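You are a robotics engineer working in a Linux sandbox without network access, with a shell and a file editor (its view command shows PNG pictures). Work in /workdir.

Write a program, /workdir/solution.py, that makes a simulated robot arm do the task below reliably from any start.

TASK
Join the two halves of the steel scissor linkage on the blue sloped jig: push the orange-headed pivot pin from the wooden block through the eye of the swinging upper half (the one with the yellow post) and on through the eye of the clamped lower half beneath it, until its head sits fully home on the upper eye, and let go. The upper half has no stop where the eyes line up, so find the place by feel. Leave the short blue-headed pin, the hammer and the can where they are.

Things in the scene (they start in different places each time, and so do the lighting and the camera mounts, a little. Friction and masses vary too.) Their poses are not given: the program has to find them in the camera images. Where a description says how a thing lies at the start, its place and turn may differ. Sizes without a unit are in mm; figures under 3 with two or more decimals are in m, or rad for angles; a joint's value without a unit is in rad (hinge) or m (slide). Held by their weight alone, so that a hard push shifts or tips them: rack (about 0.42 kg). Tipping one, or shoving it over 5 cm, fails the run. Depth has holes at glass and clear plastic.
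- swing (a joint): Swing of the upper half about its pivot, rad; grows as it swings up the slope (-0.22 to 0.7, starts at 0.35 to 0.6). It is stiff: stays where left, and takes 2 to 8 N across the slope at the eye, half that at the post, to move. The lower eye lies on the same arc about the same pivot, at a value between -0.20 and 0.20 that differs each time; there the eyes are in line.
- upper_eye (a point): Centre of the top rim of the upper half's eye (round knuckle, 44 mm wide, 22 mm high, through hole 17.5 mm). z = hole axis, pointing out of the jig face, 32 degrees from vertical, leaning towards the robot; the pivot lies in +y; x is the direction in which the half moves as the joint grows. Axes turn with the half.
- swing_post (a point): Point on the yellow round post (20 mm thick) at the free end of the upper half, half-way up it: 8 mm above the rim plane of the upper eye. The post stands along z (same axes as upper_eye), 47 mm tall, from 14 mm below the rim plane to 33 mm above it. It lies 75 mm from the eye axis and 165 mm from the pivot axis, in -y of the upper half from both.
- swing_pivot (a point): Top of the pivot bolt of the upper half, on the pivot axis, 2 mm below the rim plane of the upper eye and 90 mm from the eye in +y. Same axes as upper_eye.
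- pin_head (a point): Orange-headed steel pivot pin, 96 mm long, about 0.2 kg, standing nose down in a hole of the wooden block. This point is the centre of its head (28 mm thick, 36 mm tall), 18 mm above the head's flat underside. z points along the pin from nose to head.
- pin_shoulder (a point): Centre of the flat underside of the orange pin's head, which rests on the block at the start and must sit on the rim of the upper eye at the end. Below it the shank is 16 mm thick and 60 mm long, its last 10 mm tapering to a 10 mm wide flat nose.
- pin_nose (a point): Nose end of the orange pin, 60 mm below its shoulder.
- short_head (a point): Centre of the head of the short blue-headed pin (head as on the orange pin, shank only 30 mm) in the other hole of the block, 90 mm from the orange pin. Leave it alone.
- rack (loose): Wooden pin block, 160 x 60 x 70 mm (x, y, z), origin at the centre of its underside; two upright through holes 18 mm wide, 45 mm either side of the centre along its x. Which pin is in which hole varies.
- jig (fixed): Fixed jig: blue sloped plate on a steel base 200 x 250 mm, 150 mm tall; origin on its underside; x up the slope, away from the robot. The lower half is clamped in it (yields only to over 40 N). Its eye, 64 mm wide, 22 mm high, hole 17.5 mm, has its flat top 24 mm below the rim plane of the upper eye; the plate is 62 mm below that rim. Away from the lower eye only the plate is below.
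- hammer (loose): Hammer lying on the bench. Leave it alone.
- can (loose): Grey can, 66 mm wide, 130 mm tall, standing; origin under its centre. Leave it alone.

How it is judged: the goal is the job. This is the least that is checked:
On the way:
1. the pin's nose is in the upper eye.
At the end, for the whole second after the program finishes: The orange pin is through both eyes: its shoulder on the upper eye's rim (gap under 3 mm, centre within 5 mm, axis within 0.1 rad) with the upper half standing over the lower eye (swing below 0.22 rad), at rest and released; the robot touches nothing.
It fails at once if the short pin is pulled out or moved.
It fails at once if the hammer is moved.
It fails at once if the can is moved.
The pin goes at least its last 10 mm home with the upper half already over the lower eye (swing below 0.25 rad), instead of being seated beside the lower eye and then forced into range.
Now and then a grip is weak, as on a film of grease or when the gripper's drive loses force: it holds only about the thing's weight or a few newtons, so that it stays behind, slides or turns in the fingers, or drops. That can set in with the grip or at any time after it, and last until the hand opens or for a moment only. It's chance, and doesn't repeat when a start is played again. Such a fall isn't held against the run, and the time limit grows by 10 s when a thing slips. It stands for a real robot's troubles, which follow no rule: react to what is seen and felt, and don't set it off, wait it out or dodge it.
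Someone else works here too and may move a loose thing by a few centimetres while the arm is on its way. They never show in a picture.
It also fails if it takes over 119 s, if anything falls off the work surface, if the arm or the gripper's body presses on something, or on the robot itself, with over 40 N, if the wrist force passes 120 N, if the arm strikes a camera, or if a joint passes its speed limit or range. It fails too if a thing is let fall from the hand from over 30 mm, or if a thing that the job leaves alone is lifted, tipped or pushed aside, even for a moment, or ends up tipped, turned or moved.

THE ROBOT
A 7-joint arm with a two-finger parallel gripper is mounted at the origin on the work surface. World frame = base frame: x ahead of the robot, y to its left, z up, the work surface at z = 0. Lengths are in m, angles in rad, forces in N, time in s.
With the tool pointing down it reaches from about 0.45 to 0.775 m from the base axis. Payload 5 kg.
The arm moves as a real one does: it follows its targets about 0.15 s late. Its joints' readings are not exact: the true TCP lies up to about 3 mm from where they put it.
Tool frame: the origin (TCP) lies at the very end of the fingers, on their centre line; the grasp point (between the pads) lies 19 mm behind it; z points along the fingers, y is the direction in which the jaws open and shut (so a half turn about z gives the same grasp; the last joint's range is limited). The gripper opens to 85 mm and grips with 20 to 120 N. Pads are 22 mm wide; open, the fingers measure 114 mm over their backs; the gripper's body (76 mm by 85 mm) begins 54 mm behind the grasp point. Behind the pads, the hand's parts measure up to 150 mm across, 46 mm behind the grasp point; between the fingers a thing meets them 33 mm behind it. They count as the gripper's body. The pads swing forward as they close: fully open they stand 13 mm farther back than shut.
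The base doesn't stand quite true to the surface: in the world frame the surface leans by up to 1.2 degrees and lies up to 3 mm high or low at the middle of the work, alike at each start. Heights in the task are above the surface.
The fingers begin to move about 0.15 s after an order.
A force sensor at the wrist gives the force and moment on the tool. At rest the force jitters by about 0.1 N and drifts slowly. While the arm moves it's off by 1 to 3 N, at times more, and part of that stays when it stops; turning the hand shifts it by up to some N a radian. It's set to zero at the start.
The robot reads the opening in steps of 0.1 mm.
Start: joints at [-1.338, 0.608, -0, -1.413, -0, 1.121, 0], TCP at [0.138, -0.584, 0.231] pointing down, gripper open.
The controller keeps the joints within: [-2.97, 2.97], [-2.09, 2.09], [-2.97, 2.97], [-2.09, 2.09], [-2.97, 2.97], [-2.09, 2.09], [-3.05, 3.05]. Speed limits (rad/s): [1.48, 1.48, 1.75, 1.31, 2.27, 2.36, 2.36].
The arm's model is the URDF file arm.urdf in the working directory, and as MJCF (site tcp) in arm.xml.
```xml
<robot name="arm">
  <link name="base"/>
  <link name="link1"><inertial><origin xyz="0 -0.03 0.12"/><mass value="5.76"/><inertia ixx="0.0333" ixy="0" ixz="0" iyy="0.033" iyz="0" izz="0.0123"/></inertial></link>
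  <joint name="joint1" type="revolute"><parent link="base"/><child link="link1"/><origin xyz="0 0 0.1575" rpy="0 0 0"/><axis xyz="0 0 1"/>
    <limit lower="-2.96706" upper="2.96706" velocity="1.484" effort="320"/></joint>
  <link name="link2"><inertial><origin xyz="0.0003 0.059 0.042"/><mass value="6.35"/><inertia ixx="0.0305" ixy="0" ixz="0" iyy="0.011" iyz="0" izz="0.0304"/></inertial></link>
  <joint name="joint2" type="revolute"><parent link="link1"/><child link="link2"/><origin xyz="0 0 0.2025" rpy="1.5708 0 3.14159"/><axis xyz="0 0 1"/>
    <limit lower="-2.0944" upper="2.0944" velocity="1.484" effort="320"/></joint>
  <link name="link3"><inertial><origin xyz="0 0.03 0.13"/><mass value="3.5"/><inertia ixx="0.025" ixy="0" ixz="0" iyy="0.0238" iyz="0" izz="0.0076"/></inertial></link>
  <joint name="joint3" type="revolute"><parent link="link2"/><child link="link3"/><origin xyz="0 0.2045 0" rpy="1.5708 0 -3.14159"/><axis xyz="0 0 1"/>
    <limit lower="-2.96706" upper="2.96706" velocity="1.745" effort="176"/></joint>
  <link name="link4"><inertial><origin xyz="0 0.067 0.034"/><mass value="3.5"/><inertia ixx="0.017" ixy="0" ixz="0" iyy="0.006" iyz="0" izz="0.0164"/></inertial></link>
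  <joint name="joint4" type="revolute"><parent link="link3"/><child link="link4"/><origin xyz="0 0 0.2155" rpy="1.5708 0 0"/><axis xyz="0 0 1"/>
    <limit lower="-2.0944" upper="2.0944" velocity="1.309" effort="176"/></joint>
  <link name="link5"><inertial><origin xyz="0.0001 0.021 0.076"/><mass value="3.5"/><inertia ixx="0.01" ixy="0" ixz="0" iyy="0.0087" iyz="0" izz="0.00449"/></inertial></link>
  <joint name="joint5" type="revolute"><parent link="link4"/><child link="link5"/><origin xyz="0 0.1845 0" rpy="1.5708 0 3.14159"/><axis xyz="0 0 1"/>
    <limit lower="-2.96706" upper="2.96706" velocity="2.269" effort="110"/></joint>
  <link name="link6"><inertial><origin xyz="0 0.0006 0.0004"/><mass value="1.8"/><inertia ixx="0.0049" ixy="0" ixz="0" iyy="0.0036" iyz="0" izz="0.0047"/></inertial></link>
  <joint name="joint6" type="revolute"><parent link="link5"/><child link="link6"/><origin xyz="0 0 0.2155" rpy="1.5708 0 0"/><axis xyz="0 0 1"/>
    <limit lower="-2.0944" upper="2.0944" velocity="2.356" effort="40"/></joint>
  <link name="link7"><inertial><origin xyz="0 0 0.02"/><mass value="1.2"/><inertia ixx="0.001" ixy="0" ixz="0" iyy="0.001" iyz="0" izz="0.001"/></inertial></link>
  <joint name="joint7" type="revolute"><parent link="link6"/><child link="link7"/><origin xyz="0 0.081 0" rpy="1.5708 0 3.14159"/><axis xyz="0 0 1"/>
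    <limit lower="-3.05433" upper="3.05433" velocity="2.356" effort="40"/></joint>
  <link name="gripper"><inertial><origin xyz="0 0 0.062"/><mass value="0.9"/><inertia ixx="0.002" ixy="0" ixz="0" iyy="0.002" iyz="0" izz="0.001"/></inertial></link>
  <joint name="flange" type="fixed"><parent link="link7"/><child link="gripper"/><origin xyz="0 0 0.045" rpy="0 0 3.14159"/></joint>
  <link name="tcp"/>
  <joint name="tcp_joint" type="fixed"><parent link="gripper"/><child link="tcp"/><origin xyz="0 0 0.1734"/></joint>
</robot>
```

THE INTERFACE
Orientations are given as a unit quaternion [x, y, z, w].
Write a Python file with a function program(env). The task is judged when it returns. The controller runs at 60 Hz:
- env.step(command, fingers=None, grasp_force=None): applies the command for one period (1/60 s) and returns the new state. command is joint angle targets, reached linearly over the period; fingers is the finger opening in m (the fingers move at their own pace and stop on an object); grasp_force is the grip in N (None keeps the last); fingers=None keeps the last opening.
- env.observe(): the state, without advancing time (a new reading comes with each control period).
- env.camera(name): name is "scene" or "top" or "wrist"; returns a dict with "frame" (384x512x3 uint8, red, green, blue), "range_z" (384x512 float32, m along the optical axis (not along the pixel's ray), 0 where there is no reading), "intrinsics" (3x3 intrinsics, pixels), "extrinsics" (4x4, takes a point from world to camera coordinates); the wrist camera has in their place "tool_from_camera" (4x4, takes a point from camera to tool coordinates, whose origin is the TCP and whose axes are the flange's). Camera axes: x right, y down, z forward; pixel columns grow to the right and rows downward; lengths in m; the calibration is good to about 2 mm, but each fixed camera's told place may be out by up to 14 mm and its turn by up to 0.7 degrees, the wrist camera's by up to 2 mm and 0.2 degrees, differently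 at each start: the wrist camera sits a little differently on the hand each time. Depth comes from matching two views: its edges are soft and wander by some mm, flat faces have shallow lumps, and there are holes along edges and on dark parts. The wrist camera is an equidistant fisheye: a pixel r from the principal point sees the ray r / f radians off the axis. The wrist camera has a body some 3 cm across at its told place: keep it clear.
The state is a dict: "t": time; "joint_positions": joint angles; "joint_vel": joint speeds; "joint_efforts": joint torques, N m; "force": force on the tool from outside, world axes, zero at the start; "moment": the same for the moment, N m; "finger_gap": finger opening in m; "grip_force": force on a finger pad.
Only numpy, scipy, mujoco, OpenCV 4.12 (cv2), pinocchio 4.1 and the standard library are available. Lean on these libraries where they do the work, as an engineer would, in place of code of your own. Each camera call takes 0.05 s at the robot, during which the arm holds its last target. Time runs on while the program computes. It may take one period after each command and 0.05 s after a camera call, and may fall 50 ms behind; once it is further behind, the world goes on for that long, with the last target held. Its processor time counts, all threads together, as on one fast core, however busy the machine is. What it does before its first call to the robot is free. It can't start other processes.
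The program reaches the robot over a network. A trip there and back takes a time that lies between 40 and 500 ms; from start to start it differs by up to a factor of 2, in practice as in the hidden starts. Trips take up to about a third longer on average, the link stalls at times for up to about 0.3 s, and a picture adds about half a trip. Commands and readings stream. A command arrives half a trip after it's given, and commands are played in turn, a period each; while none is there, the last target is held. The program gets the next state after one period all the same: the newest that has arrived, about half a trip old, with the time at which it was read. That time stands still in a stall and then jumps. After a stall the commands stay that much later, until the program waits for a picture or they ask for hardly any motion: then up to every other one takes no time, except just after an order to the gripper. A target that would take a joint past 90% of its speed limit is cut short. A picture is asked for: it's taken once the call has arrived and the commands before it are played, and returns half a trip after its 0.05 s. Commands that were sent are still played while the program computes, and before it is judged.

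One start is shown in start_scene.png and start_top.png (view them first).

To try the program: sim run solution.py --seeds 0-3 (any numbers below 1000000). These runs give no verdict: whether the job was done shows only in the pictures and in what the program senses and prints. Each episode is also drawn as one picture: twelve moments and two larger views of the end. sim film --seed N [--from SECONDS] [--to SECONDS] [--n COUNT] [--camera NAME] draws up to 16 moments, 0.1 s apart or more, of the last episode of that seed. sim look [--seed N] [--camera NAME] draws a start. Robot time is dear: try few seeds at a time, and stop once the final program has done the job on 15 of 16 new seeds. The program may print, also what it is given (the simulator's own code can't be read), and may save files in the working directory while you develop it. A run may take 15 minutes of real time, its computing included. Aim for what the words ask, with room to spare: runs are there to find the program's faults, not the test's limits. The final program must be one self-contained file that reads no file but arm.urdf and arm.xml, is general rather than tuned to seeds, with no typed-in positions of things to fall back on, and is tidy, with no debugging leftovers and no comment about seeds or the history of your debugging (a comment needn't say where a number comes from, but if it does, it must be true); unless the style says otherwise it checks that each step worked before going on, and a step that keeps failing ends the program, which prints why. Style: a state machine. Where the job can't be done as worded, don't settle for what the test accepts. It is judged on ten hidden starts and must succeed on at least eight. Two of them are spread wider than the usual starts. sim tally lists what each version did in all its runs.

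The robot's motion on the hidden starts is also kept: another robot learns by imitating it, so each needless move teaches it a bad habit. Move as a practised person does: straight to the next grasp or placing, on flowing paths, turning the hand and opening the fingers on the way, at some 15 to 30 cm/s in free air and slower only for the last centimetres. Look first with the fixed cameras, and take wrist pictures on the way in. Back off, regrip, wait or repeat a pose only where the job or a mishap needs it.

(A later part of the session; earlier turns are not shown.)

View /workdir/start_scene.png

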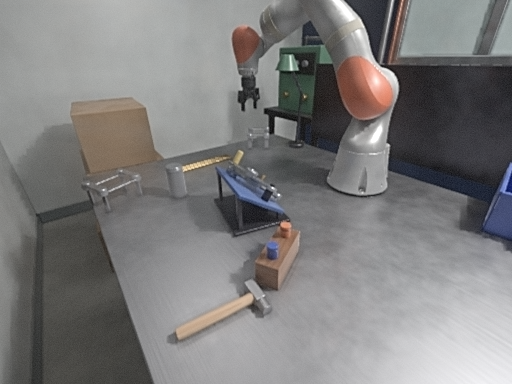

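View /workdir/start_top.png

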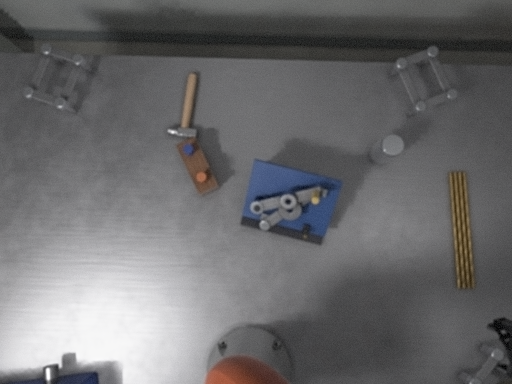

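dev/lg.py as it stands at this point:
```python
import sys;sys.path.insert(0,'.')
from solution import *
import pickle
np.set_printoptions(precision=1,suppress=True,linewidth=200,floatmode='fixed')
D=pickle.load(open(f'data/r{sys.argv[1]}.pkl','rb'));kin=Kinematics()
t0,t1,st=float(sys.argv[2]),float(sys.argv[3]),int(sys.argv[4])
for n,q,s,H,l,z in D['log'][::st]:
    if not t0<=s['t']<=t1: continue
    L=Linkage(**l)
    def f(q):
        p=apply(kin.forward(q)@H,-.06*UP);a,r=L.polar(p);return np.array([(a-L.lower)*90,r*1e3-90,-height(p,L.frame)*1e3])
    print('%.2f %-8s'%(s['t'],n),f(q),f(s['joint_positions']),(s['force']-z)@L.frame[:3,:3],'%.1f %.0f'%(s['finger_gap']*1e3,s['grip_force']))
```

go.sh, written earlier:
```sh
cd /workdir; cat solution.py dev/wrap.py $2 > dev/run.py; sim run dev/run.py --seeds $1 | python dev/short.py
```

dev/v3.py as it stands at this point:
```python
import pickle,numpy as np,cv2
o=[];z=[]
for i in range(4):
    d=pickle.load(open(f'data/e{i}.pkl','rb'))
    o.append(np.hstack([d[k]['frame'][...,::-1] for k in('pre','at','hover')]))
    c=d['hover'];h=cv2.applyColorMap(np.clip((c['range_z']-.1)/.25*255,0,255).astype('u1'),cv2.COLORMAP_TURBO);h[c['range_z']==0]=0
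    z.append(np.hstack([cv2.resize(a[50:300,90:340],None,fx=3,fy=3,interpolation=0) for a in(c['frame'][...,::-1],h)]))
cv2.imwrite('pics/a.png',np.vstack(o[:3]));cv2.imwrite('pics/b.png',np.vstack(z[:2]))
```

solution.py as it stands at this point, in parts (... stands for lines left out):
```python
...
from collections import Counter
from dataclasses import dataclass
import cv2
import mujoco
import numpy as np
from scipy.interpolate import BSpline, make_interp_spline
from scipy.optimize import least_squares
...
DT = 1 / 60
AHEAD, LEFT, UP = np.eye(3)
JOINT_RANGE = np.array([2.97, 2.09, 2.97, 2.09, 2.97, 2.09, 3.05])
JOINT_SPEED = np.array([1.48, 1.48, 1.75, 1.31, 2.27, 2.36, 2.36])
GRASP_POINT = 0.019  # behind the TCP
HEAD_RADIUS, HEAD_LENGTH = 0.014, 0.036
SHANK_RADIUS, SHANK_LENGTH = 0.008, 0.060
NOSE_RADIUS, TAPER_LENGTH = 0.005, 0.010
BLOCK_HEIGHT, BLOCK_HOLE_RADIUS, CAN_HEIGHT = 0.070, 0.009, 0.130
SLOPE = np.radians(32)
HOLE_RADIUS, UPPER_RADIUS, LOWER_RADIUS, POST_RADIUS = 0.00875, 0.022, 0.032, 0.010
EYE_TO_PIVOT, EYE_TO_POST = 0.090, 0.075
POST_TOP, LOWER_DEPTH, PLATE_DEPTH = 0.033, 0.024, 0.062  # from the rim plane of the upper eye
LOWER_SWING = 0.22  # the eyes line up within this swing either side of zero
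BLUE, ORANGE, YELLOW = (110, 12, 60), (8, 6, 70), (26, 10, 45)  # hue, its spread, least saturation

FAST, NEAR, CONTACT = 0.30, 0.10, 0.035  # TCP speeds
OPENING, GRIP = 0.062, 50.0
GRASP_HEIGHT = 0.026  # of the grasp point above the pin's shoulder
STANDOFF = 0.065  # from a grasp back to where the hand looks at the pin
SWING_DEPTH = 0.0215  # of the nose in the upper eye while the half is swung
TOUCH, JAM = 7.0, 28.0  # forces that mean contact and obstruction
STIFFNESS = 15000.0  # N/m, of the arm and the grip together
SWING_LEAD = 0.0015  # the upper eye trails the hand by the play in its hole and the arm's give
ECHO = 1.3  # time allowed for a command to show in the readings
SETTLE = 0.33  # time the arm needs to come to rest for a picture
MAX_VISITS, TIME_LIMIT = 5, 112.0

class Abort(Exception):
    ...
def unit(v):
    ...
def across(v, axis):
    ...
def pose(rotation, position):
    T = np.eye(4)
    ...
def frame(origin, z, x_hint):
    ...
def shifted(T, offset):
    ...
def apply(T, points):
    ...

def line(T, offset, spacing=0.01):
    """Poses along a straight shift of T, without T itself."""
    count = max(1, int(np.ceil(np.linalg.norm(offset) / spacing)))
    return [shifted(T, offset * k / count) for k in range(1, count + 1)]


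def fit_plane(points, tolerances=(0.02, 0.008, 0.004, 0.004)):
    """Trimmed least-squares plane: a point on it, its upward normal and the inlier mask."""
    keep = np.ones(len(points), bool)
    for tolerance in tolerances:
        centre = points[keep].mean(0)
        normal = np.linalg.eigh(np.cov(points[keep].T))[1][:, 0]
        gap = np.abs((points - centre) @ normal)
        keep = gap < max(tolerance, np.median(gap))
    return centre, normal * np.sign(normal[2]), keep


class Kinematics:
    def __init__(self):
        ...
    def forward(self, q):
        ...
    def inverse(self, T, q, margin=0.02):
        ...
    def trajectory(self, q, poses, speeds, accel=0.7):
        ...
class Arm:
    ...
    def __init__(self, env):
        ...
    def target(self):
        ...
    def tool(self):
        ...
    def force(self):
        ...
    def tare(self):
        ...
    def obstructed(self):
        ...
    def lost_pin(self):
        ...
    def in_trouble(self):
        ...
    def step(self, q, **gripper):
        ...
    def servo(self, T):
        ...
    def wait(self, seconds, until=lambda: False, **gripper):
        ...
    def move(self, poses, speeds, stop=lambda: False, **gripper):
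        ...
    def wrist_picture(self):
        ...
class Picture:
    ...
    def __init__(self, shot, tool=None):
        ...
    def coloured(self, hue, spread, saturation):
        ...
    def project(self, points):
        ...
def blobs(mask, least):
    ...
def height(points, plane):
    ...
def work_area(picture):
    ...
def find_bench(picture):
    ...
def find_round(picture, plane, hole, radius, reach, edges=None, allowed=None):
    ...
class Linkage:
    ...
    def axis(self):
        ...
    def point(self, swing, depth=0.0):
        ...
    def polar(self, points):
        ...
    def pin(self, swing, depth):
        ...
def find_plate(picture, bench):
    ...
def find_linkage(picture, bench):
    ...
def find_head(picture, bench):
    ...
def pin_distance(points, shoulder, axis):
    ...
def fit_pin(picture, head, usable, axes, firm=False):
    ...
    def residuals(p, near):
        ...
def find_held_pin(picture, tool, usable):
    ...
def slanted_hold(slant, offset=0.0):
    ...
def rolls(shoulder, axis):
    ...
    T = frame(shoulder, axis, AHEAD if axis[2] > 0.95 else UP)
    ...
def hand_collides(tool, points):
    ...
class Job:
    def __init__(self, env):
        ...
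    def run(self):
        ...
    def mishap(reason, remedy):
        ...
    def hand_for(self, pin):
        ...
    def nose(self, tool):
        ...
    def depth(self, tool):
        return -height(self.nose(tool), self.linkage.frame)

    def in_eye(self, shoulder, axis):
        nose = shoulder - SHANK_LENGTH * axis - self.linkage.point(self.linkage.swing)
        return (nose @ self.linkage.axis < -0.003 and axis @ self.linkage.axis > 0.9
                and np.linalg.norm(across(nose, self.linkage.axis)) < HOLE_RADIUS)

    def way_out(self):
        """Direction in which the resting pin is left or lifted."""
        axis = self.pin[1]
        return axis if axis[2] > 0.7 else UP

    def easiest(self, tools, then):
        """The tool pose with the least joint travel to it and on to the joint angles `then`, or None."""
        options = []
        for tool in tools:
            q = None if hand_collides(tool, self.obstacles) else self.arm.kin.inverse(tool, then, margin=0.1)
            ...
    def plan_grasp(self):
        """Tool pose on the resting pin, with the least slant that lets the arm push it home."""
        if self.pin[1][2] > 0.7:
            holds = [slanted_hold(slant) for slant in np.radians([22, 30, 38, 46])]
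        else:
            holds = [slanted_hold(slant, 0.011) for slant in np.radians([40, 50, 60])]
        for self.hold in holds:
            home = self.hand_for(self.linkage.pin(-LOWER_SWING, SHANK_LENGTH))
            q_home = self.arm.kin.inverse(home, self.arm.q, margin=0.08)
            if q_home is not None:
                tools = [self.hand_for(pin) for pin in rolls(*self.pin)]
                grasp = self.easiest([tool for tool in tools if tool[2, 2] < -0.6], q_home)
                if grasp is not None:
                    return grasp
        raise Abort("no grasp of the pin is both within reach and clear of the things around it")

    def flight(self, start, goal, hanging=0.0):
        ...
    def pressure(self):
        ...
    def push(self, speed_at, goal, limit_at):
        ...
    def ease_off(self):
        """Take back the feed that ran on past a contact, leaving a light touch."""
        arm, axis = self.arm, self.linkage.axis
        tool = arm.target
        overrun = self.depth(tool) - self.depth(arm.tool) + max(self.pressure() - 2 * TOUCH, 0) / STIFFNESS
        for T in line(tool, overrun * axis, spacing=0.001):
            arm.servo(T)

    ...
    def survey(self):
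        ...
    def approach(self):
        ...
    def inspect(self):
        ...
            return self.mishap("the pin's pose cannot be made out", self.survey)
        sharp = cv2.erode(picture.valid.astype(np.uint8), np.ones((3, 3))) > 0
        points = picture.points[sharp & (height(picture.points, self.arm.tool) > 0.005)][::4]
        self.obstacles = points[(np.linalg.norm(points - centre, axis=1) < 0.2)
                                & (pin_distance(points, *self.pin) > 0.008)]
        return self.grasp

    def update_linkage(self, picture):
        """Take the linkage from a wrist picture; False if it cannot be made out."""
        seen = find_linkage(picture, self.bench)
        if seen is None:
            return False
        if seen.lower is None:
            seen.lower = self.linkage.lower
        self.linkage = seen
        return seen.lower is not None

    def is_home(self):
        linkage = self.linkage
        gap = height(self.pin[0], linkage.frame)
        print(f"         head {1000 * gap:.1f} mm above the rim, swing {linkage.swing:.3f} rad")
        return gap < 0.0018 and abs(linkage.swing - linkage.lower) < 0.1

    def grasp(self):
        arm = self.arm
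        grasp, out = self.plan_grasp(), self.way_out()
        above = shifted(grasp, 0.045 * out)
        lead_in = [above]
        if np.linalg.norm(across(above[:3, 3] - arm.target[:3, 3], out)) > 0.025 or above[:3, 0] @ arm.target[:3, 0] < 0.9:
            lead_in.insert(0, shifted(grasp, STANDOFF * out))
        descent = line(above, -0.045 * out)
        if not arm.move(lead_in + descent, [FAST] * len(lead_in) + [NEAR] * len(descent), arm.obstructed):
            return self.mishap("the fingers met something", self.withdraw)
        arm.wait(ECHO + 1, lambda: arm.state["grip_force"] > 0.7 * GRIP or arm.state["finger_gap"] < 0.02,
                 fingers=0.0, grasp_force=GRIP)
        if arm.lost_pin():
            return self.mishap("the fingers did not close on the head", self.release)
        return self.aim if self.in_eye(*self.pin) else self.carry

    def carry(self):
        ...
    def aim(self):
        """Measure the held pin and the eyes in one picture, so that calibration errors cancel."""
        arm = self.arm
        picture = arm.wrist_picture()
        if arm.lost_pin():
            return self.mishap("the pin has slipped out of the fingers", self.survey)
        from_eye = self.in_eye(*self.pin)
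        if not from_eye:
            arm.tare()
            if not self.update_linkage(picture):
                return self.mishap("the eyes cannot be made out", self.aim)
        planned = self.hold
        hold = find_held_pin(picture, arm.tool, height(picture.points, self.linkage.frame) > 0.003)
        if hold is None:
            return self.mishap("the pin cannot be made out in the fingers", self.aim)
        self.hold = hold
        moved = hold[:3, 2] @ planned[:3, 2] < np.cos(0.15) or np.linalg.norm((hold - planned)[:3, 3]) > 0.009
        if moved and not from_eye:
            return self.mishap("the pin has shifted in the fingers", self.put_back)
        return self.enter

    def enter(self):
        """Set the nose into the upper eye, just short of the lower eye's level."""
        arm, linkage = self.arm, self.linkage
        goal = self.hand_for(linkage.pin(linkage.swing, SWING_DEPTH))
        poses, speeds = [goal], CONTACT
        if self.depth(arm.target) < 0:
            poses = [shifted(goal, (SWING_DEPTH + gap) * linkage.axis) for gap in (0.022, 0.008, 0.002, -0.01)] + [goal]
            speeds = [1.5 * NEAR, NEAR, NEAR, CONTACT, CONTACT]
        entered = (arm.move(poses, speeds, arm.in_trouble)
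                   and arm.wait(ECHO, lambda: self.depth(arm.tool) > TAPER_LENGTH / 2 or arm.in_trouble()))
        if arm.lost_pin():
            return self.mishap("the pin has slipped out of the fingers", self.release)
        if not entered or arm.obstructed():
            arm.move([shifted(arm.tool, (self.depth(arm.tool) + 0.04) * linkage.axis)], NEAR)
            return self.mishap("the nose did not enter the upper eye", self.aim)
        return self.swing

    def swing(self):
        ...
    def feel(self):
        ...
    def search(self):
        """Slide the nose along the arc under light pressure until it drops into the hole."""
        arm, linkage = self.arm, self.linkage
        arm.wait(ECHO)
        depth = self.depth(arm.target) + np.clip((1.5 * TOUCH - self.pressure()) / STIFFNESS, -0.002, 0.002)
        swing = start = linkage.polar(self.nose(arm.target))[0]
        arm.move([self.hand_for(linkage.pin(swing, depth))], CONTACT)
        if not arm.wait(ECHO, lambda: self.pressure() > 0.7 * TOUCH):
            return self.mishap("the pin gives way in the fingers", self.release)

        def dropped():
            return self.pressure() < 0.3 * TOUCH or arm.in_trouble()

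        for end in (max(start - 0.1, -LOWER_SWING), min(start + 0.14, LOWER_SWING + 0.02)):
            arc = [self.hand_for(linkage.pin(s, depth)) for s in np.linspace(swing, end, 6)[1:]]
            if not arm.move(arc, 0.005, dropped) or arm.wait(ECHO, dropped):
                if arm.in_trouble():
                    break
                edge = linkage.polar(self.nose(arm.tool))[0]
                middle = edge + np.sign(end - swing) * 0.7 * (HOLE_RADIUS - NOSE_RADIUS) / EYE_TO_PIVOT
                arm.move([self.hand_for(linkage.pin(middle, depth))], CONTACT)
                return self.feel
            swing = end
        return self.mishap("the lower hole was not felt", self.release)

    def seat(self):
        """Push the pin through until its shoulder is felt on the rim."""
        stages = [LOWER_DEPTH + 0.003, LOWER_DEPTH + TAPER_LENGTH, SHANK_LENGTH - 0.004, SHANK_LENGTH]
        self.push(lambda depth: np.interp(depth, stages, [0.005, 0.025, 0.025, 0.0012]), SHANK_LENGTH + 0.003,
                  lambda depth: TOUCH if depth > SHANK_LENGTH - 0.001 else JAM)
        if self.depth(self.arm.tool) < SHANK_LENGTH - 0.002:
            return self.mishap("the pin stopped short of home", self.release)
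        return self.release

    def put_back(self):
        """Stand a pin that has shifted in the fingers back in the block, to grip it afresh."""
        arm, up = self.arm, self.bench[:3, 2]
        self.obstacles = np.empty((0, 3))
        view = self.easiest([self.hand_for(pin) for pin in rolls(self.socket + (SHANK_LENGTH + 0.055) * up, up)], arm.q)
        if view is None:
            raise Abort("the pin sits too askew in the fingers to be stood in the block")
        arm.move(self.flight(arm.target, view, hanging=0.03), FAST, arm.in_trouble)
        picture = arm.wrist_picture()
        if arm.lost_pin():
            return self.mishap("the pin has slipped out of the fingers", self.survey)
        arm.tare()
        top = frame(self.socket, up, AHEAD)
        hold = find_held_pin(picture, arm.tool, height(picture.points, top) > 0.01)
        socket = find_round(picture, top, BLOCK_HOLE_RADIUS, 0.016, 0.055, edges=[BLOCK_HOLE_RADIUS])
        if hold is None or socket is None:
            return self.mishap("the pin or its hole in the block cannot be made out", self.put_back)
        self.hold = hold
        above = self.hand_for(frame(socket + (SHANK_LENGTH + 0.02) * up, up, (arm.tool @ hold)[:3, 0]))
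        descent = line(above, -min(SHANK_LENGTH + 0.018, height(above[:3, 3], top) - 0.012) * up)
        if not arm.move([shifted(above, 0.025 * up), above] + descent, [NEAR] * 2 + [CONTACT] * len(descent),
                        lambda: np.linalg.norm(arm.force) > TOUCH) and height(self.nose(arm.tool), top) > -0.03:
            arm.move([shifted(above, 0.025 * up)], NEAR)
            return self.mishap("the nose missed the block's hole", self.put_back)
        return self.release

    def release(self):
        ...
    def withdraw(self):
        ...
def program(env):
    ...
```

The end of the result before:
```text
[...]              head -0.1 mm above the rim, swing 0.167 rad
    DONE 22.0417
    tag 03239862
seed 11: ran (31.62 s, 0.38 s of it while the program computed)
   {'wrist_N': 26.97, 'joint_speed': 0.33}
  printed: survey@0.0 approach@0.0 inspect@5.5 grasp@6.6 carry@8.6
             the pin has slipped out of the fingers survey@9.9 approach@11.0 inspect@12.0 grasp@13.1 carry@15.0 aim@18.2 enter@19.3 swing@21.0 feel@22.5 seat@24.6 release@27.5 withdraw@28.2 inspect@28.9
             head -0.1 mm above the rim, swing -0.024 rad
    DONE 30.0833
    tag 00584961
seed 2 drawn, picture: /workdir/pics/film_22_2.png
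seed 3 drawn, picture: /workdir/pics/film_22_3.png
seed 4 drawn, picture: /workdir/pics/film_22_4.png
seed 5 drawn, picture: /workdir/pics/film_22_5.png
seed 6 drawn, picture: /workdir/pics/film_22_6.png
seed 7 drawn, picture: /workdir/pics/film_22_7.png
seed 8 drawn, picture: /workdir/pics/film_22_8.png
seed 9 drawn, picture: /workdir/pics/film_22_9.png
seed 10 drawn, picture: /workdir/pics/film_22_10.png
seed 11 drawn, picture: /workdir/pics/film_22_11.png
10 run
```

```bash
cd /workdir; python dev/lg.py 00014291 12.4 31 10
cat > dev/pp.py <<'E'
import pickle,sys,numpy as np,cv2
o=[]
for t in sys.argv[1:]:
    for n,c,p,s in pickle.load(open(f'data/r{t}.pkl','rb'))['pics']:
        a=p['frame'][...,::-1].copy();cv2.putText(a,'%s %s %.1f'%(t,n,s['t']),(5,20),0,.6,(0,255,0),2);o.append(a)
while len(o)%3:o.append(o[0]*0)
cv2.imwrite('pics/a.png',np.vstack([np.hstack(o[i:i+3]) for i in range(0,len(o),3)]))
E
python dev/pp.py 00014291 00584961
cat > dev/st.py <<'E'
import sys;sys.path.insert(0,'.')
from solution import *
import pickle,glob
np.set_printoptions(precision=1,suppress=True,linewidth=200,floatmode='fixed')
kin=Kinematics()
for f in ([f'data/r{t}.pkl' for t in sys.argv[1:]] or sorted(glob.glob('data/r*.pkl'))):
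    D=pickle.load(open(f,'rb'));R=[]
    for n,q,s,H,l,z in D['log']:
        if n in('swing','feel','seat'):
            L=Linkage(**l);p=apply(kin.forward(s['joint_positions'])@H,-.06*UP);a,r=L.polar(p);R.append([(a-L.lower)*90,r*1e3-90,-height(p,L.frame)*1e3,*((s['force']-z)@L.frame[:3,:3]),s['finger_gap']*1e3])
    if not R: continue
    R=np.array(R);a=R[R[:,2]<23];b=R[(R[:,2]>28)&(R[:,2]<58)]
    if not len(b): continue
    g=np.array([s['force']-z for n,q,s,H,l,z in D['log'] if n=='carry'])
    print(f[6:14],'grasp',abs(g).max(0),'swingF',abs(a[:,3:6]).max(0),'seatF',abs(b[:,3:6]).max(0),'mean',b[:,3:5].mean(0),'end',R[-1,:3],'gap',R[:,6].min().round(1),R[:,6].max().round(1))
E
python dev/st.py
```

View /workdir/pics/a.png

```text
12.43 enter    [59.0  0.0 16.5] [58.9 -0.2 -5.0] [-0.3 -0.8 -0.5] 26.8 45
12.59 enter    [58.9  0.0 21.1] [58.8 -0.1  2.3] [-0.2  0.6 -0.2] 26.8 45
12.78 swing    [58.7 -0.0 21.5] [58.8 -0.0  9.0] [ 0.1 -0.0  0.1] 26.8 45
12.94 swing    [54.0 -0.1 21.5] [58.8 -0.0 14.8] [-0.5 -0.6 -0.1] 26.8 45
13.11 swing    [48.2 -0.0 21.5] [58.8 -0.1 19.8] [-0.2  0.3 -0.6] 26.8 45
13.28 swing    [42.3 -0.0 21.5] [58.4 -0.1 21.3] [0.4 0.7 0.2] 26.8 45
13.44 swing    [36.5 -0.0 21.5] [55.3 -0.2 21.5] [1.6 4.0 1.9] 26.8 45
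13.60 swing    [30.7 -0.0 21.5] [51.0 -0.5 21.5] [0.6 5.0 1.1] 26.8 45
13.75 swing    [24.8 -0.0 21.5] [45.9 -0.5 21.5] [0.8 4.8 1.4] 26.8 45
13.93 swing    [19.0 -0.0 21.5] [39.5 -0.6 21.5] [0.7 5.8 1.5] 26.8 44
14.11 swing    [13.1 -0.0 21.5] [33.4 -0.6 21.5] [1.4 7.4 1.2] 26.8 44
14.28 swing    [ 7.3 -0.0 21.5] [27.5 -0.7 21.5] [0.6 6.2 1.6] 26.8 44
14.43 swing    [ 1.5 -0.1 21.5] [22.0 -0.7 21.5] [2.0 6.0 2.2] 26.8 44
14.61 swing    [-1.5 -0.0 21.5] [15.9 -0.6 21.5] [2.0 5.3 2.1] 26.8 43
14.78 feel     [-1.5  0.0 22.4] [ 9.8 -0.5 21.5] [2.5 3.6 1.3] 26.8 42
14.93 feel     [-1.5  0.0 23.6] [ 4.9 -0.4 21.5] [3.1 2.4 1.2] 26.8 41
15.11 feel     [-1.5  0.0 24.2] [-0.1 -0.2 21.5] [2.4 0.7 2.3] 26.7 44
15.28 feel     [-1.5  0.0 24.6] [-1.2 -0.1 22.2] [ 2.5 -0.2  6.0] 26.7 45
15.42 feel     [-1.5  0.0 24.9] [-1.4  0.0 23.1] [ 2.0 -0.3  6.3] 26.7 46
15.61 feel     [-1.5  0.0 25.3] [-1.5  0.0 24.0] [ 1.5 -0.3  6.2] 26.7 47
15.76 feel     [-1.5  0.0 25.6] [-1.5  0.0 24.4] [ 1.5 -0.2  6.2] 26.7 47
15.94 feel     [-1.5  0.0 25.9] [-1.5  0.0 24.8] [ 1.4 -0.4  6.3] 26.7 48
16.12 feel     [-1.5  0.0 26.3] [-1.5  0.0 25.1] [ 1.3 -0.3  6.4] 26.7 49
16.28 feel     [-1.5  0.0 26.6] [-1.5  0.0 25.5] [ 1.1 -0.3  6.6] 26.7 49
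16.43 feel     [-1.5  0.0 26.9] [-1.5  0.0 25.7] [ 1.2 -0.4  6.2] 26.8 45
16.58 feel     [-1.5  0.0 27.3] [-1.5  0.0 26.1] [ 1.3 -0.7  5.9] 26.8 45
16.78 seat     [-1.5  0.0 27.9] [-1.5  0.0 26.5] [ 1.3 -0.4  6.2] 26.8 45
16.94 seat     [-1.5  0.0 29.5] [-1.5  0.0 26.8] [ 1.2 -0.2  6.3] 26.9 45
17.10 seat     [-1.5  0.0 32.0] [-1.5  0.0 27.1] [ 1.0 -0.4  6.1] 26.9 45
17.28 seat     [-1.5  0.0 35.8] [-1.5  0.0 27.8] [ 1.2 -0.4  6.6] 26.9 45
17.43 seat     [-1.5  0.0 39.9] [-1.5  0.0 28.9] [ 1.2 -0.5  6.2] 26.9 45
17.62 seat     [-1.5  0.0 44.1] [-2.1  0.1 30.6] [-2.2 -0.8 37.8] 26.9 50
17.77 seat     [-1.5  0.0 34.4] [-2.6  0.1 33.2] [-6.1  0.6 77.9] 26.9 54
17.93 release  [-1.5  0.0 29.6] [-2.0  0.2 37.0] [-4.1 -4.3 63.7] 26.9 56
18.10 release  [-1.5  0.0 29.6] [-1.6  0.1 41.2] [ 2.7  3.9 41.3] 26.9 56
18.27 release  [-1.5  0.0 29.6] [-1.5  0.1 37.9] [-3.0  0.4 -6.9] 26.9 52
18.38 release  [-1.5  0.0 29.6] [-2.0  0.2 32.7] [-3.5 -0.5 -1.4] 26.9 52
18.61 withdraw [-1.5 -0.0 28.7] [-1.5 -0.0 29.8] [ 1.1 -0.0  1.9] 51.3 0
18.76 withdraw [-1.5 -0.0 15.2] [-1.5 -0.0 29.6] [1.1 0.0 1.8] 61.9 0
18.95 withdraw [ -1.5  -0.0 -14.3] [-1.5  0.0 29.6] [ 1.0 -0.1  1.7] 61.9 0
19.07 withdraw [ -1.5  -0.0 -32.9] [-1.5  0.0 29.3] [ 1.0 -0.0  1.3] 61.9 0
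19.26 inspect  [ -1.5   0.0 -35.4] [-1.6  0.0 19.6] [ 0.4 -0.8 -0.1] 61.9 0
19.43 inspect  [ -1.5   0.0 -35.4] [-1.4 -0.1 -6.1] [-0.8 -0.3  2.4] 61.9 0
20.37 grasp    [ 14.4  -1.4 -36.1] [ 14.4  -1.4 -36.0] [0.1 0.0 0.0] 61.9 0
20.51 grasp    [ 20.6  -0.8 -36.2] [ 14.4  -1.4 -36.0] [0.1 0.0 0.0] 61.9 0
20.71 grasp    [ 43.1   5.4 -36.0] [ 14.4  -1.4 -36.1] [ 0.1 -0.1  0.1] 61.9 0
20.88 grasp    [ 45.0   6.6 -21.1] [ 14.5  -1.4 -36.1] [-0.1  0.0  0.0] 61.9 0
21.01 grasp    [36.9  3.5 -7.1] [ 16.5  -1.2 -36.1] [-0.7 -0.2  0.2] 61.9 0
21.21 grasp    [28.3  1.3  6.9] [ 33.6   1.9 -36.1] [-0.3  0.3  0.4] 61.9 0
21.32 grasp    [22.9  0.4 15.4] [ 44.7   6.2 -31.5] [2.9 0.6 1.0] 61.9 0
21.54 grasp    [22.7  0.3 15.7] [ 40.0   4.6 -13.1] [-0.7 -0.1  0.3] 61.9 0
21.69 grasp    [22.7  0.3 15.7] [33.0  2.4 -0.5] [ 0.2 -0.5  0.1] 61.9 0
21.88 grasp    [22.7  0.3 15.7] [24.8  0.7 12.3] [-0.7 -0.2 -0.6] 61.9 0
22.02 grasp    [22.7  0.3 15.7] [23.0  0.4 15.1] [ 0.2  0.6 -0.1] 61.9 0
22.21 grasp    [22.7  0.3 15.7] [22.7  0.3 15.7] [ 0.2  0.1 -0.1] 37.5 0
22.38 aim      [22.7  0.3 15.7] [22.6  0.2 15.7] [-0.2  0.7  4.1] 26.3 49
22.53 aim      [22.7  0.3 15.7] [22.6  0.2 15.7] [-0.2  0.8  4.1] 26.3 49
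23.32 enter    [22.7  0.2 16.6] [22.7 -0.0 16.3] [-0.3  0.8  4.2] 26.3 49
23.50 enter    [22.5  1.6 20.1] [22.7 -0.0 16.3] [-0.3  0.8  4.2] 26.3 49
23.62 enter    [21.7  2.8 24.1] [22.7  0.0 16.3] [-0.3  0.8  4.1] 26.3 49
23.82 enter    [20.4  2.6 25.3] [22.5  0.0 16.5] [-1.6  1.9 10.4] 26.3 49
23.98 enter    [19.2  1.0 23.2] [21.9  0.6 18.5] [-4.5  5.3 25.8] 26.3 51
24.15 enter    [19.0  0.4 21.7] [21.4  1.5 22.3] [-2.9 12.6 30.3] 26.3 51
24.31 enter    [20.9  1.0 12.4] [20.4  1.7 24.6] [-3.3 11.2 27.5] 26.3 51
24.48 enter    [22.8  1.7 -4.4] [19.7  1.2 24.2] [0.9 5.1 4.3] 26.3 49
24.65 enter    [ 23.1   1.7 -21.3] [19.1  0.7 22.5] [-0.3  0.5 -2.7] 26.3 49
24.81 enter    [ 22.0   1.3 -36.5] [20.0  0.8 17.0] [ 0.0  0.1 -3.0] 26.3 49
24.98 enter    [ 21.6   1.1 -40.0] [22.2  1.5  2.0] [-0.3 -1.9 -1.2] 26.3 49
25.15 aim      [ 21.6   1.1 -40.0] [ 23.1   1.8 -14.0] [-0.3  0.1 -1.4] 26.3 49
25.32 aim      [ 21.6   1.1 -40.0] [ 22.5   1.5 -30.7] [-1.4 -0.4 -1.5] 26.3 49
26.10 enter    [ 21.5   1.6 -37.5] [ 21.3   1.2 -39.8] [-1.0  0.0 -1.8] 26.3 49
26.26 enter    [ 21.2   2.1 -30.3] [ 21.3   1.2 -39.8] [-0.9 -0.0 -1.8] 26.3 49
26.43 enter    [ 19.9   1.2 -22.4] [ 21.2   1.2 -39.7] [-1.4  0.1 -1.3] 26.3 49
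26.57 enter    [ 18.7  -0.0 -11.2] [ 21.2   1.5 -37.9] [-1.3 -0.4 -1.4] 26.3 49
26.73 enter    [18.7 -0.0 -0.3] [ 21.2   2.0 -32.7] [-1.4 -0.3 -1.0] 26.3 49
26.89 enter    [18.7 -0.0  5.6] [ 20.5   1.8 -25.8] [-1.8  0.1  0.2] 26.3 49
27.10 enter    [18.7 -0.0 11.4] [ 19.3   0.4 -13.6] [-1.0 -0.1 -2.0] 26.3 49
27.26 enter    [18.7 -0.0 17.2] [18.7  0.1 -3.4] [-0.9 -0.1 -1.7] 26.3 49
27.40 enter    [18.7 -0.0 21.3] [18.6  0.0  2.6] [-1.4  0.1 -2.4] 26.3 49
27.60 swing    [18.0 -0.0 21.5] [18.6 -0.0  9.7] [-1.1 -0.4 -1.0] 26.3 49
27.76 swing    [12.5 -0.0 21.5] [18.6 -0.0 15.3] [-1.2 -0.3 -1.4] 26.3 49
27.93 swing    [ 6.7 -0.0 21.5] [18.6  0.0 20.1] [-0.7  0.2 -1.7] 26.3 49
28.10 swing    [ 0.9 -0.0 21.5] [17.5 -0.0 21.4] [ 0.8  0.6 -0.9] 26.3 49
28.23 swing    [-1.5  0.0 21.5] [14.2 -0.1 21.5] [ 1.7  1.4 -0.5] 26.3 49
28.43 feel     [-1.5  0.0 22.6] [ 7.5 -0.2 21.6] [ 2.7  1.7 -1.5] 26.3 49
28.60 feel     [-1.5  0.0 23.7] [ 1.8 -0.2 21.6] [ 1.8  1.3 -1.7] 26.3 49
28.75 feel     [-1.5  0.0 24.3] [-0.7 -0.1 21.6] [ 1.8  0.8 -1.1] 26.3 49
28.92 feel     [-1.5  0.0 24.6] [-1.3 -0.0 22.4] [ 1.3 -0.0 -0.4] 26.3 50
29.06 feel     [-1.5  0.0 24.9] [-1.3  0.0 23.2] [ 1.3 -0.5 -0.5] 26.3 50
29.27 feel     [-1.5  0.0 25.3] [-1.4  0.0 24.2] [ 1.1 -0.6 -0.5] 26.3 50
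29.43 feel     [-1.5  0.0 25.6] [-1.3 -0.0 24.6] [ 1.2 -0.2 -0.4] 26.3 50
29.57 feel     [-1.5  0.0 25.9] [-1.3 -0.0 24.9] [ 1.2 -0.6 -0.5] 26.3 50
29.76 feel     [-1.5  0.0 26.3] [-1.3 -0.0 25.3] [ 1.2 -0.6 -0.4] 26.3 50
29.91 feel     [-1.5  0.0 26.6] [-1.3 -0.0 25.6] [ 1.2 -0.5 -0.5] 26.3 50
30.08 feel     [-1.5  0.0 26.9] [-1.3 -0.0 25.9] [ 1.1 -0.4 -0.4] 26.3 50
30.23 feel     [-1.5  0.0 27.3] [-1.3 -0.0 26.2] [ 1.2 -0.3 -0.5] 26.3 50
30.43 seat     [-1.5  0.0 28.3] [-1.4 -0.0 26.6] [ 1.2 -0.3 -0.7] 26.3 50
30.55 seat     [-1.5  0.0 30.1] [-1.3 -0.0 26.9] [ 1.0 -0.3 -0.5] 26.3 50
30.72 seat     [-1.5  0.0 33.0] [-1.4 -0.0 27.2] [ 1.1 -0.2 -0.4] 26.3 50
30.93 seat     [-1.5  0.0 37.0] [-1.3 -0.0 28.1] [ 1.2 -0.3 -0.3] 26.3 50
00014291 grasp [2.6 3.4 5.7] swingF [3.4 7.6 6.2] seatF [ 8.1  3.5 77.9] mean [ 0.3 -0.2] end [-1.5  0.0 60.2] gap 26.3 26.9
00584961 grasp [2.7 3.5 5.4] swingF [3.5 4.5 1.8] seatF [2.5 1.9 2.7] mean [1.9 1.0] end [-1.5 -0.1 60.4] gap 26.7 26.7
00682293 grasp [2.7 2.5 5.8] swingF [3.2 3.4 2.0] seatF [2.2 1.6 1.9] mean [1.8 0.6] end [-1.5 -0.1 60.5] gap 26.6 26.6
00730592 grasp [2.2 3.3 5.2] swingF [3.8 5.7 2.8] seatF [2.9 3.0 3.0] mean [2.4 2.1] end [-1.3 -0.4 59.5] gap 26.7 26.7
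01062107 grasp [2.5 4.3 6.5] swingF [4.0 3.7 1.7] seatF [3.2 0.8 1.9] mean [ 2.4 -0.1] end [-1.5  0.0 60.5] gap 26.6 26.6
01207087 grasp [4.4 3.2 5.6] swingF [3.4 3.7 1.7] seatF [3.2 1.1 1.9] mean [2.4 0.3] end [-1.6 -0.1 59.4] gap 26.6 26.6
01317985 grasp [3.5 3.0 5.4] swingF [7.0 4.0 5.0] seatF [3.0 1.0 2.3] mean [ 2.3 -0.5] end [-3.2  0.0 61.7] gap 26.6 26.6
01519358 grasp [3.2 4.7 7.7] swingF [7.4 5.4 5.3] seatF [4.3 3.3 3.9] mean [2.3 2.0] end [-2.5 -0.7 60.3] gap 26.7 26.7
02628450 grasp [3.3 4.2 5.6] swingF [3.7 3.0 1.7] seatF [2.8 0.9 1.9] mean [ 2.1 -0.1] end [-1.4 -0.1 60.0] gap 26.7 26.7
03239862 grasp [4.1 4.3 6.4] swingF [2.6 3.2 1.8] seatF [2.5 1.5 2.0] mean [1.9 0.8] end [-1.5 -0.1 60.3] gap 26.7 26.7
03270741 grasp [3.3 3.3 6.3] swingF [3.2 3.6 1.6] seatF [2.8 0.8 2.0] mean [ 2.1 -0.1] end [-1.4 -0.0 59.6] gap 26.7 26.7
04485279 grasp [2.8 3.9 5.3] swingF [3.1 4.5 2.5] seatF [2.8 2.1 2.3] mean [2.2 1.3] end [-1.4 -0.1 60.0] gap 26.7 26.7
```

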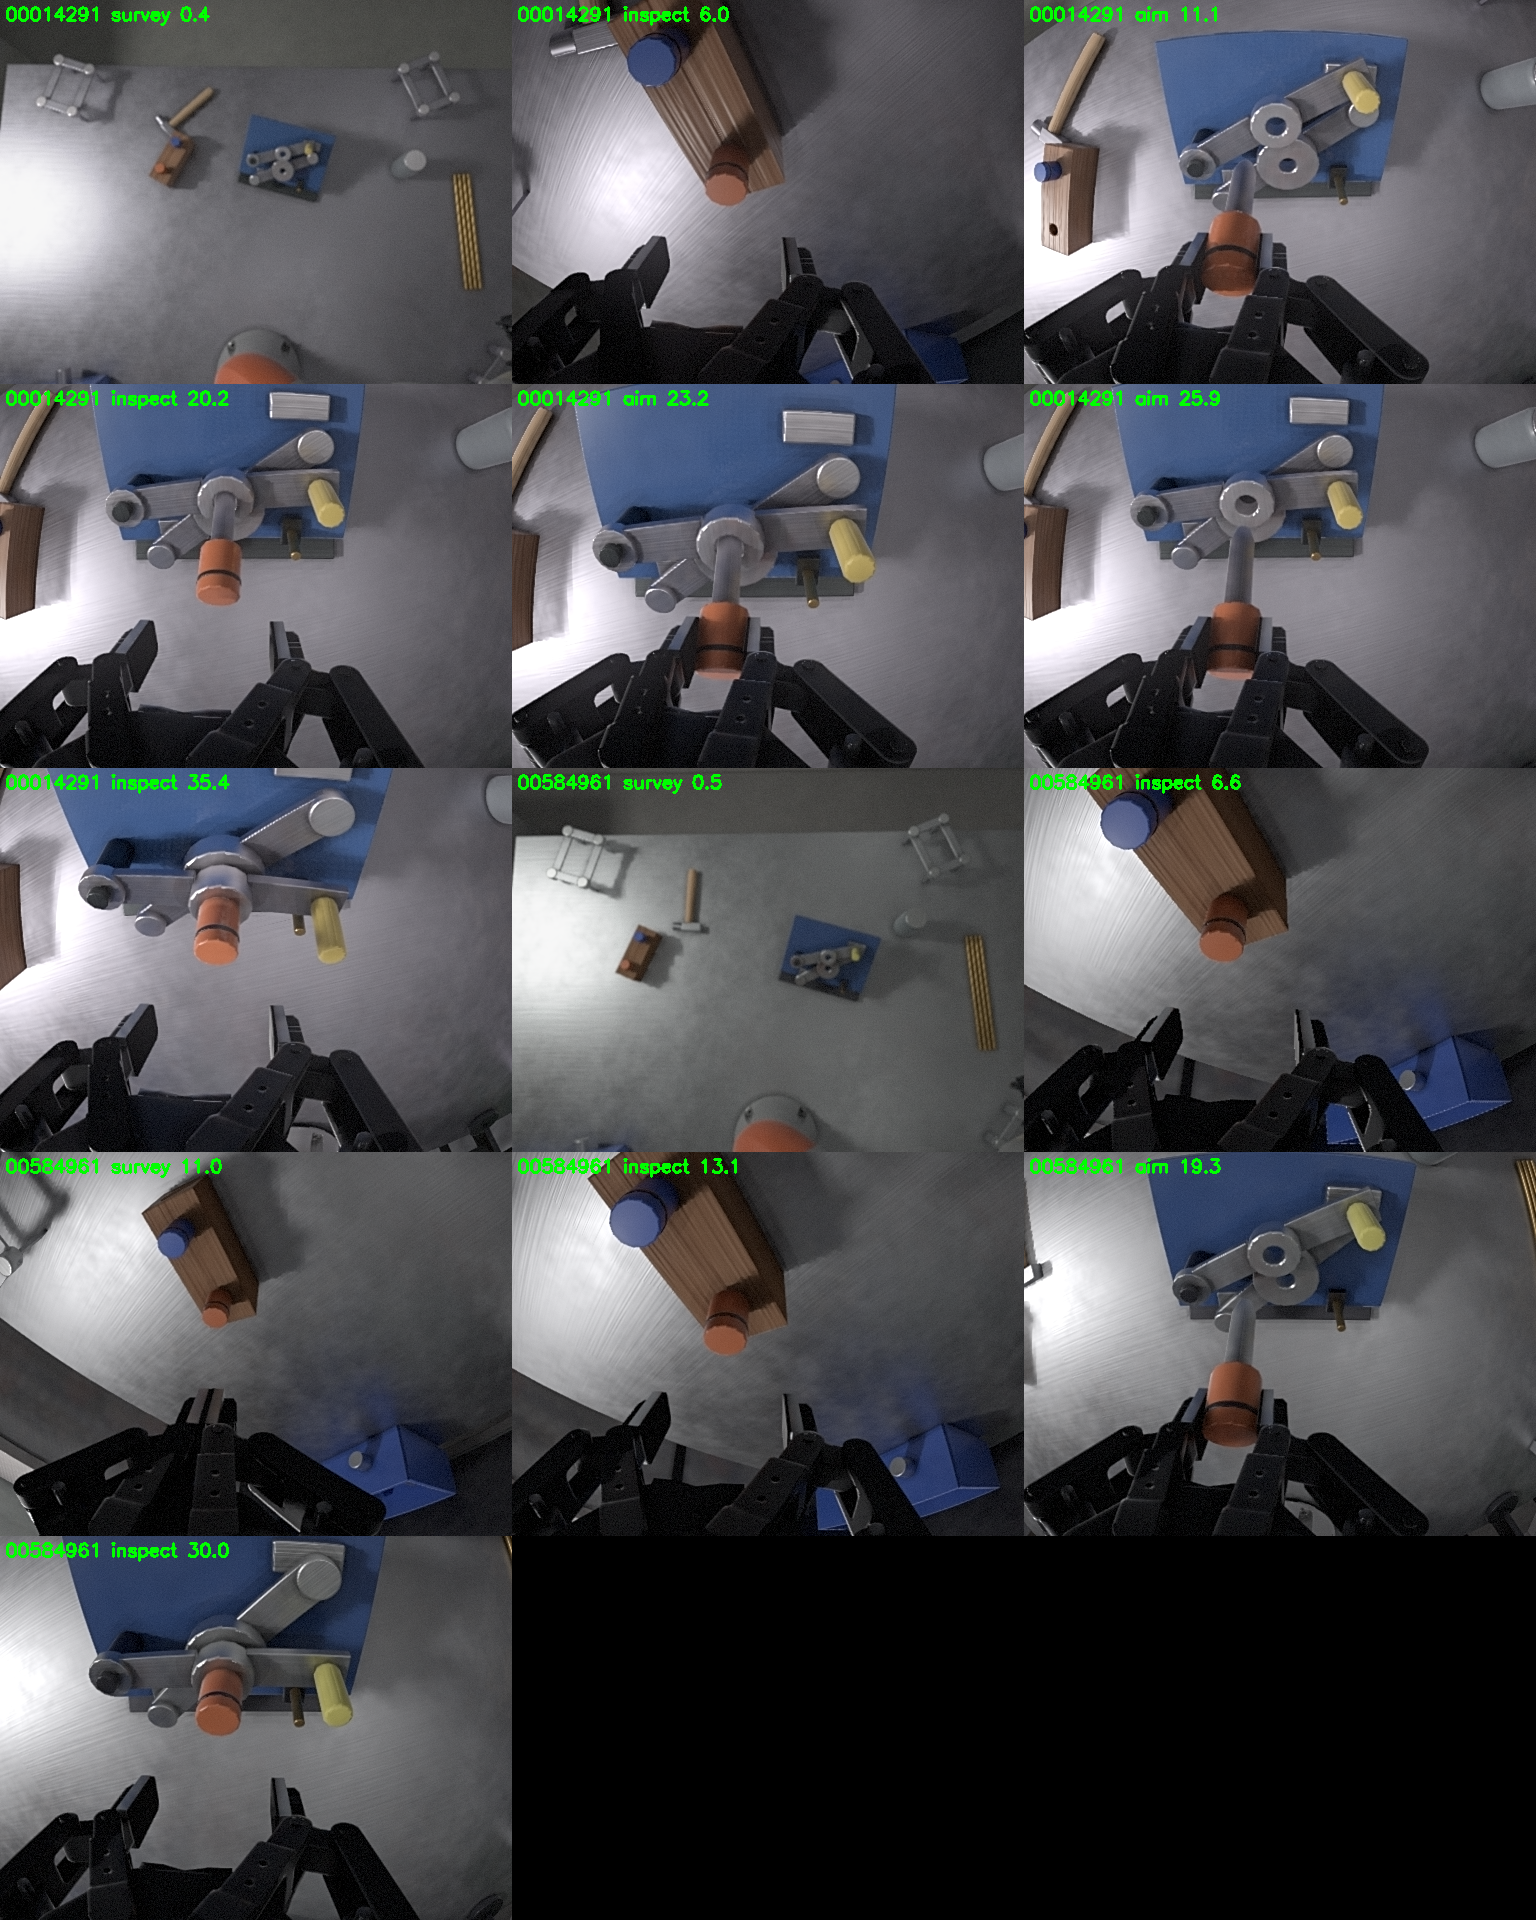

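```bash
cd /workdir; python - <<'E'
exec(open('dev/ed.py').read())
r("TOUCH, JAM = 7.0, 28.0  # forces that mean contact and obstruction","TOUCH, PRESS, JAM = 4.5, 8.0, 25.0  # forces that mean contact, firm contact and obstruction")
r("SHANK_LENGTH - 0.004, SHANK_LENGTH]","SHANK_LENGTH - 0.0045, SHANK_LENGTH - 0.0005]")
r("lambda depth: TOUCH if depth > SHANK_LENGTH - 0.001 else JAM","lambda depth: PRESS if depth > SHANK_LENGTH - 0.002 else 2 * PRESS")
r("max(self.pressure() - 2 * TOUCH, 0)","max(self.pressure() - PRESS, 0)")
r("np.linalg.norm(arm.force) > TOUCH)","np.linalg.norm(arm.force) > PRESS)")
r('''        arm.wait(ECHO)
        depth = self.depth(arm.target) + np.clip((1.5 * TOUCH - self.pressure())''','''        hold = self.see_hold(arm.wrist_picture())
        if hold is None or self.has_shifted(hold, 0.07, 0.003):
            return self.mishap("the pin has shifted in the fingers", self.release)
        depth = self.depth(arm.target) + np.clip((1.4 * PRESS - self.pressure())''')
r("self.pressure() > 0.7 * TOUCH","self.pressure() > 0.8 * PRESS")
r("self.pressure() < 0.3 * TOUCH","self.pressure() < 0.7 * TOUCH")
r('''    def way_out(self):
        """Direction in which the resting pin is left or lifted."""
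        axis = self.pin[1]
        return axis if axis[2] > 0.7 else UP
''','''    def standing(self):
        return self.pin[1][2] > 0.8 or self.in_eye(*self.pin)

    def way_out(self):
        """Direction in which the resting pin is left or lifted."""
        return self.pin[1] if self.standing() else UP
''')
r("if self.pin[1][2] > 0.7:","if self.standing():")
r("axis @ self.linkage.axis > 0.9","axis @ self.linkage.axis > 0.85")
r("[40, 50, 60]","[40, 50, 60, 70, 80]")
r("from_eye = self.in_eye(*self.pin)","from_eye = self.depth(arm.tool) > 0")
r('''        planned = self.hold
        hold = find_held_pin(picture, arm.tool, height(picture.points, self.linkage.frame) > 0.003)
''','''        hold = self.see_hold(picture)
''')
r('''        self.hold = hold
        moved = hold[:3, 2] @ planned[:3, 2] < np.cos(0.15) or np.linalg.norm((hold - planned)[:3, 3]) > 0.009
        if moved and not from_eye:''','''        slipped, self.hold = self.has_shifted(hold, 0.15, 0.009), hold
        if slipped and not from_eye:''')
r('''    def is_home(self):''','''    def see_hold(self, picture):
        return find_held_pin(picture, self.arm.tool, height(picture.points, self.linkage.frame) > 0.003)

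    def has_shifted(self, hold, angle, distance):
        return hold[:3, 2] @ self.hold[:3, 2] < np.cos(angle) or np.linalg.norm((hold - self.hold)[:3, 3]) > distance

    def is_home(self):''')
r('''        poses, speeds = [goal], CONTACT
        if self.depth(arm.target) < 0:
''','''        if self.depth(arm.target) > 0:
            poses, speeds = swivel(arm.target, goal, apply(self.hold, -SHANK_LENGTH * UP)), CONTACT
        else:
''')
r('''def fit_plane(''','''def swivel(start, goal, point):
    """Poses from start to goal along which `point`, in their own coordinates, moves straight."""
    turn = cv2.Rodrigues(goal[:3, :3] @ start[:3, :3].T)[0]
    poses = []
    for share in np.linspace(0, 1, 13)[1:]:
        rotation = cv2.Rodrigues(share * turn)[0] @ start[:3, :3]
        poses.append(pose(rotation, (1 - share) * apply(start, point) + share * apply(goal, point) - rotation @ point))
    return poses


def fit_plane(''')
# move the perception helpers out of the states section
a=s.index("    def update_linkage(");b=s.index("    def grasp(self)");blk=s[a:b]
r(blk,"");r("    # Touch\n","    # Sight\n\n"+blk+"    # Touch\n")
E
cat > dev/f_drop.py <<'E'
def _grip(s,k):
    if s.name=='carry' and s.n['carry']==1:
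        if s.k==45+int(abs(s.D['pics'][0][2]['extrinsics'][0,3])*1e8)%50: return dict(fingers=.04)
    return k
E
bash dev/go.sh 4; bash dev/go.sh 12-16 dev/f_drop.py
```

```text
seed 4: ran (23.96 s, 0.38 s of it while the program computed)
   {'wrist_N': 26.9, 'joint_speed': 0.45}
  printed: survey@0.0 approach@0.0 inspect@5.0 grasp@6.0 carry@7.8 aim@10.2 enter@11.1 swing@12.7 feel@14.6 seat@16.6 release@19.9 withdraw@20.6 inspect@21.3
             head -0.1 mm above the rim, swing -0.148 rad
    DONE 22.4417
    tag 00014291
seed 4 drawn, picture: /workdir/pics/film_23_4.png
1 run

seed 12: stopped at 16.96 s: the arm or the gripper's body pressed on something with over 40 N (gripper body on lower_half_c13) (16.96 s, 0.23 s of it while the program computed)
   {'wrist_N': 47.4, 'joint_speed': 0.6}
  printed: survey@0.0 approach@0.0 inspect@5.2 grasp@6.4 carry@8.4
             the pin has slipped out of the fingers survey@10.5 approach@11.7 inspect@13.0 grasp@14.2
seed 13: ran (34.64 s, 0.45 s of it while the program computed)
   {'wrist_N': 30.21, 'joint_speed': 0.34}
  printed: survey@0.0 approach@0.0 inspect@5.8 grasp@6.9 carry@8.9
             the pin has slipped out of the fingers survey@10.9 approach@12.1 inspect@13.5 grasp@14.7 carry@16.7 aim@19.5 enter@20.7 swing@22.6 feel@24.4 seat@26.5 release@30.2 withdraw@31.0 inspect@31.7
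             head -0.2 mm above the rim, swing 0.016 rad
    DONE 33.0583
    tag 00633055
seed 14: ran (16.72 s, 0.28 s of it while the program computed)
   {'wrist_N': 5.48, 'joint_speed': 0.56}
  printed: survey@0.0 approach@0.0 inspect@5.2 grasp@6.2 carry@8.1
             the pin has slipped out of the fingers survey@10.7 approach@11.7 inspect@14.0 grasp@15.1
    ABORT no grasp of the pin is both within reach and clear of the things around it
    tag 02279795
seed 15: ran (19.85 s, 0.32 s of it while the program computed)
   {'wrist_N': 8.59, 'joint_speed': 0.52}
  printed: survey@0.0 approach@0.0 inspect@4.8 grasp@6.0 carry@8.2
             the pin has slipped out of the fingers survey@10.5 approach@11.8 inspect@13.2
             the pin's pose cannot be made out survey@14.4 approach@15.7 inspect@17.0 grasp@18.1
    ABORT no grasp of the pin is both within reach and clear of the things around it
    tag 00090028
seed 16: ran (14.69 s, 0.22 s of it while the program computed)
   {'wrist_N': 4.28, 'joint_speed': 0.43}
  printed: survey@0.0 approach@0.0 inspect@4.8 grasp@5.7 carry@7.5
             the pin has slipped out of the fingers survey@9.7 approach@10.6 inspect@12.2 grasp@13.1
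    ABORT no grasp of the pin is both within reach and clear of the things around it
    tag 00567582
seed 12 drawn, picture: /workdir/pics/film_28_12.png
seed 13 drawn, picture: /workdir/pics/film_28_13.png
seed 14 drawn, picture: /workdir/pics/film_28_14.png
seed 15 drawn, picture: /workdir/pics/film_28_15.png
seed 16 drawn, picture: /workdir/pics/film_28_16.png
5 run
```

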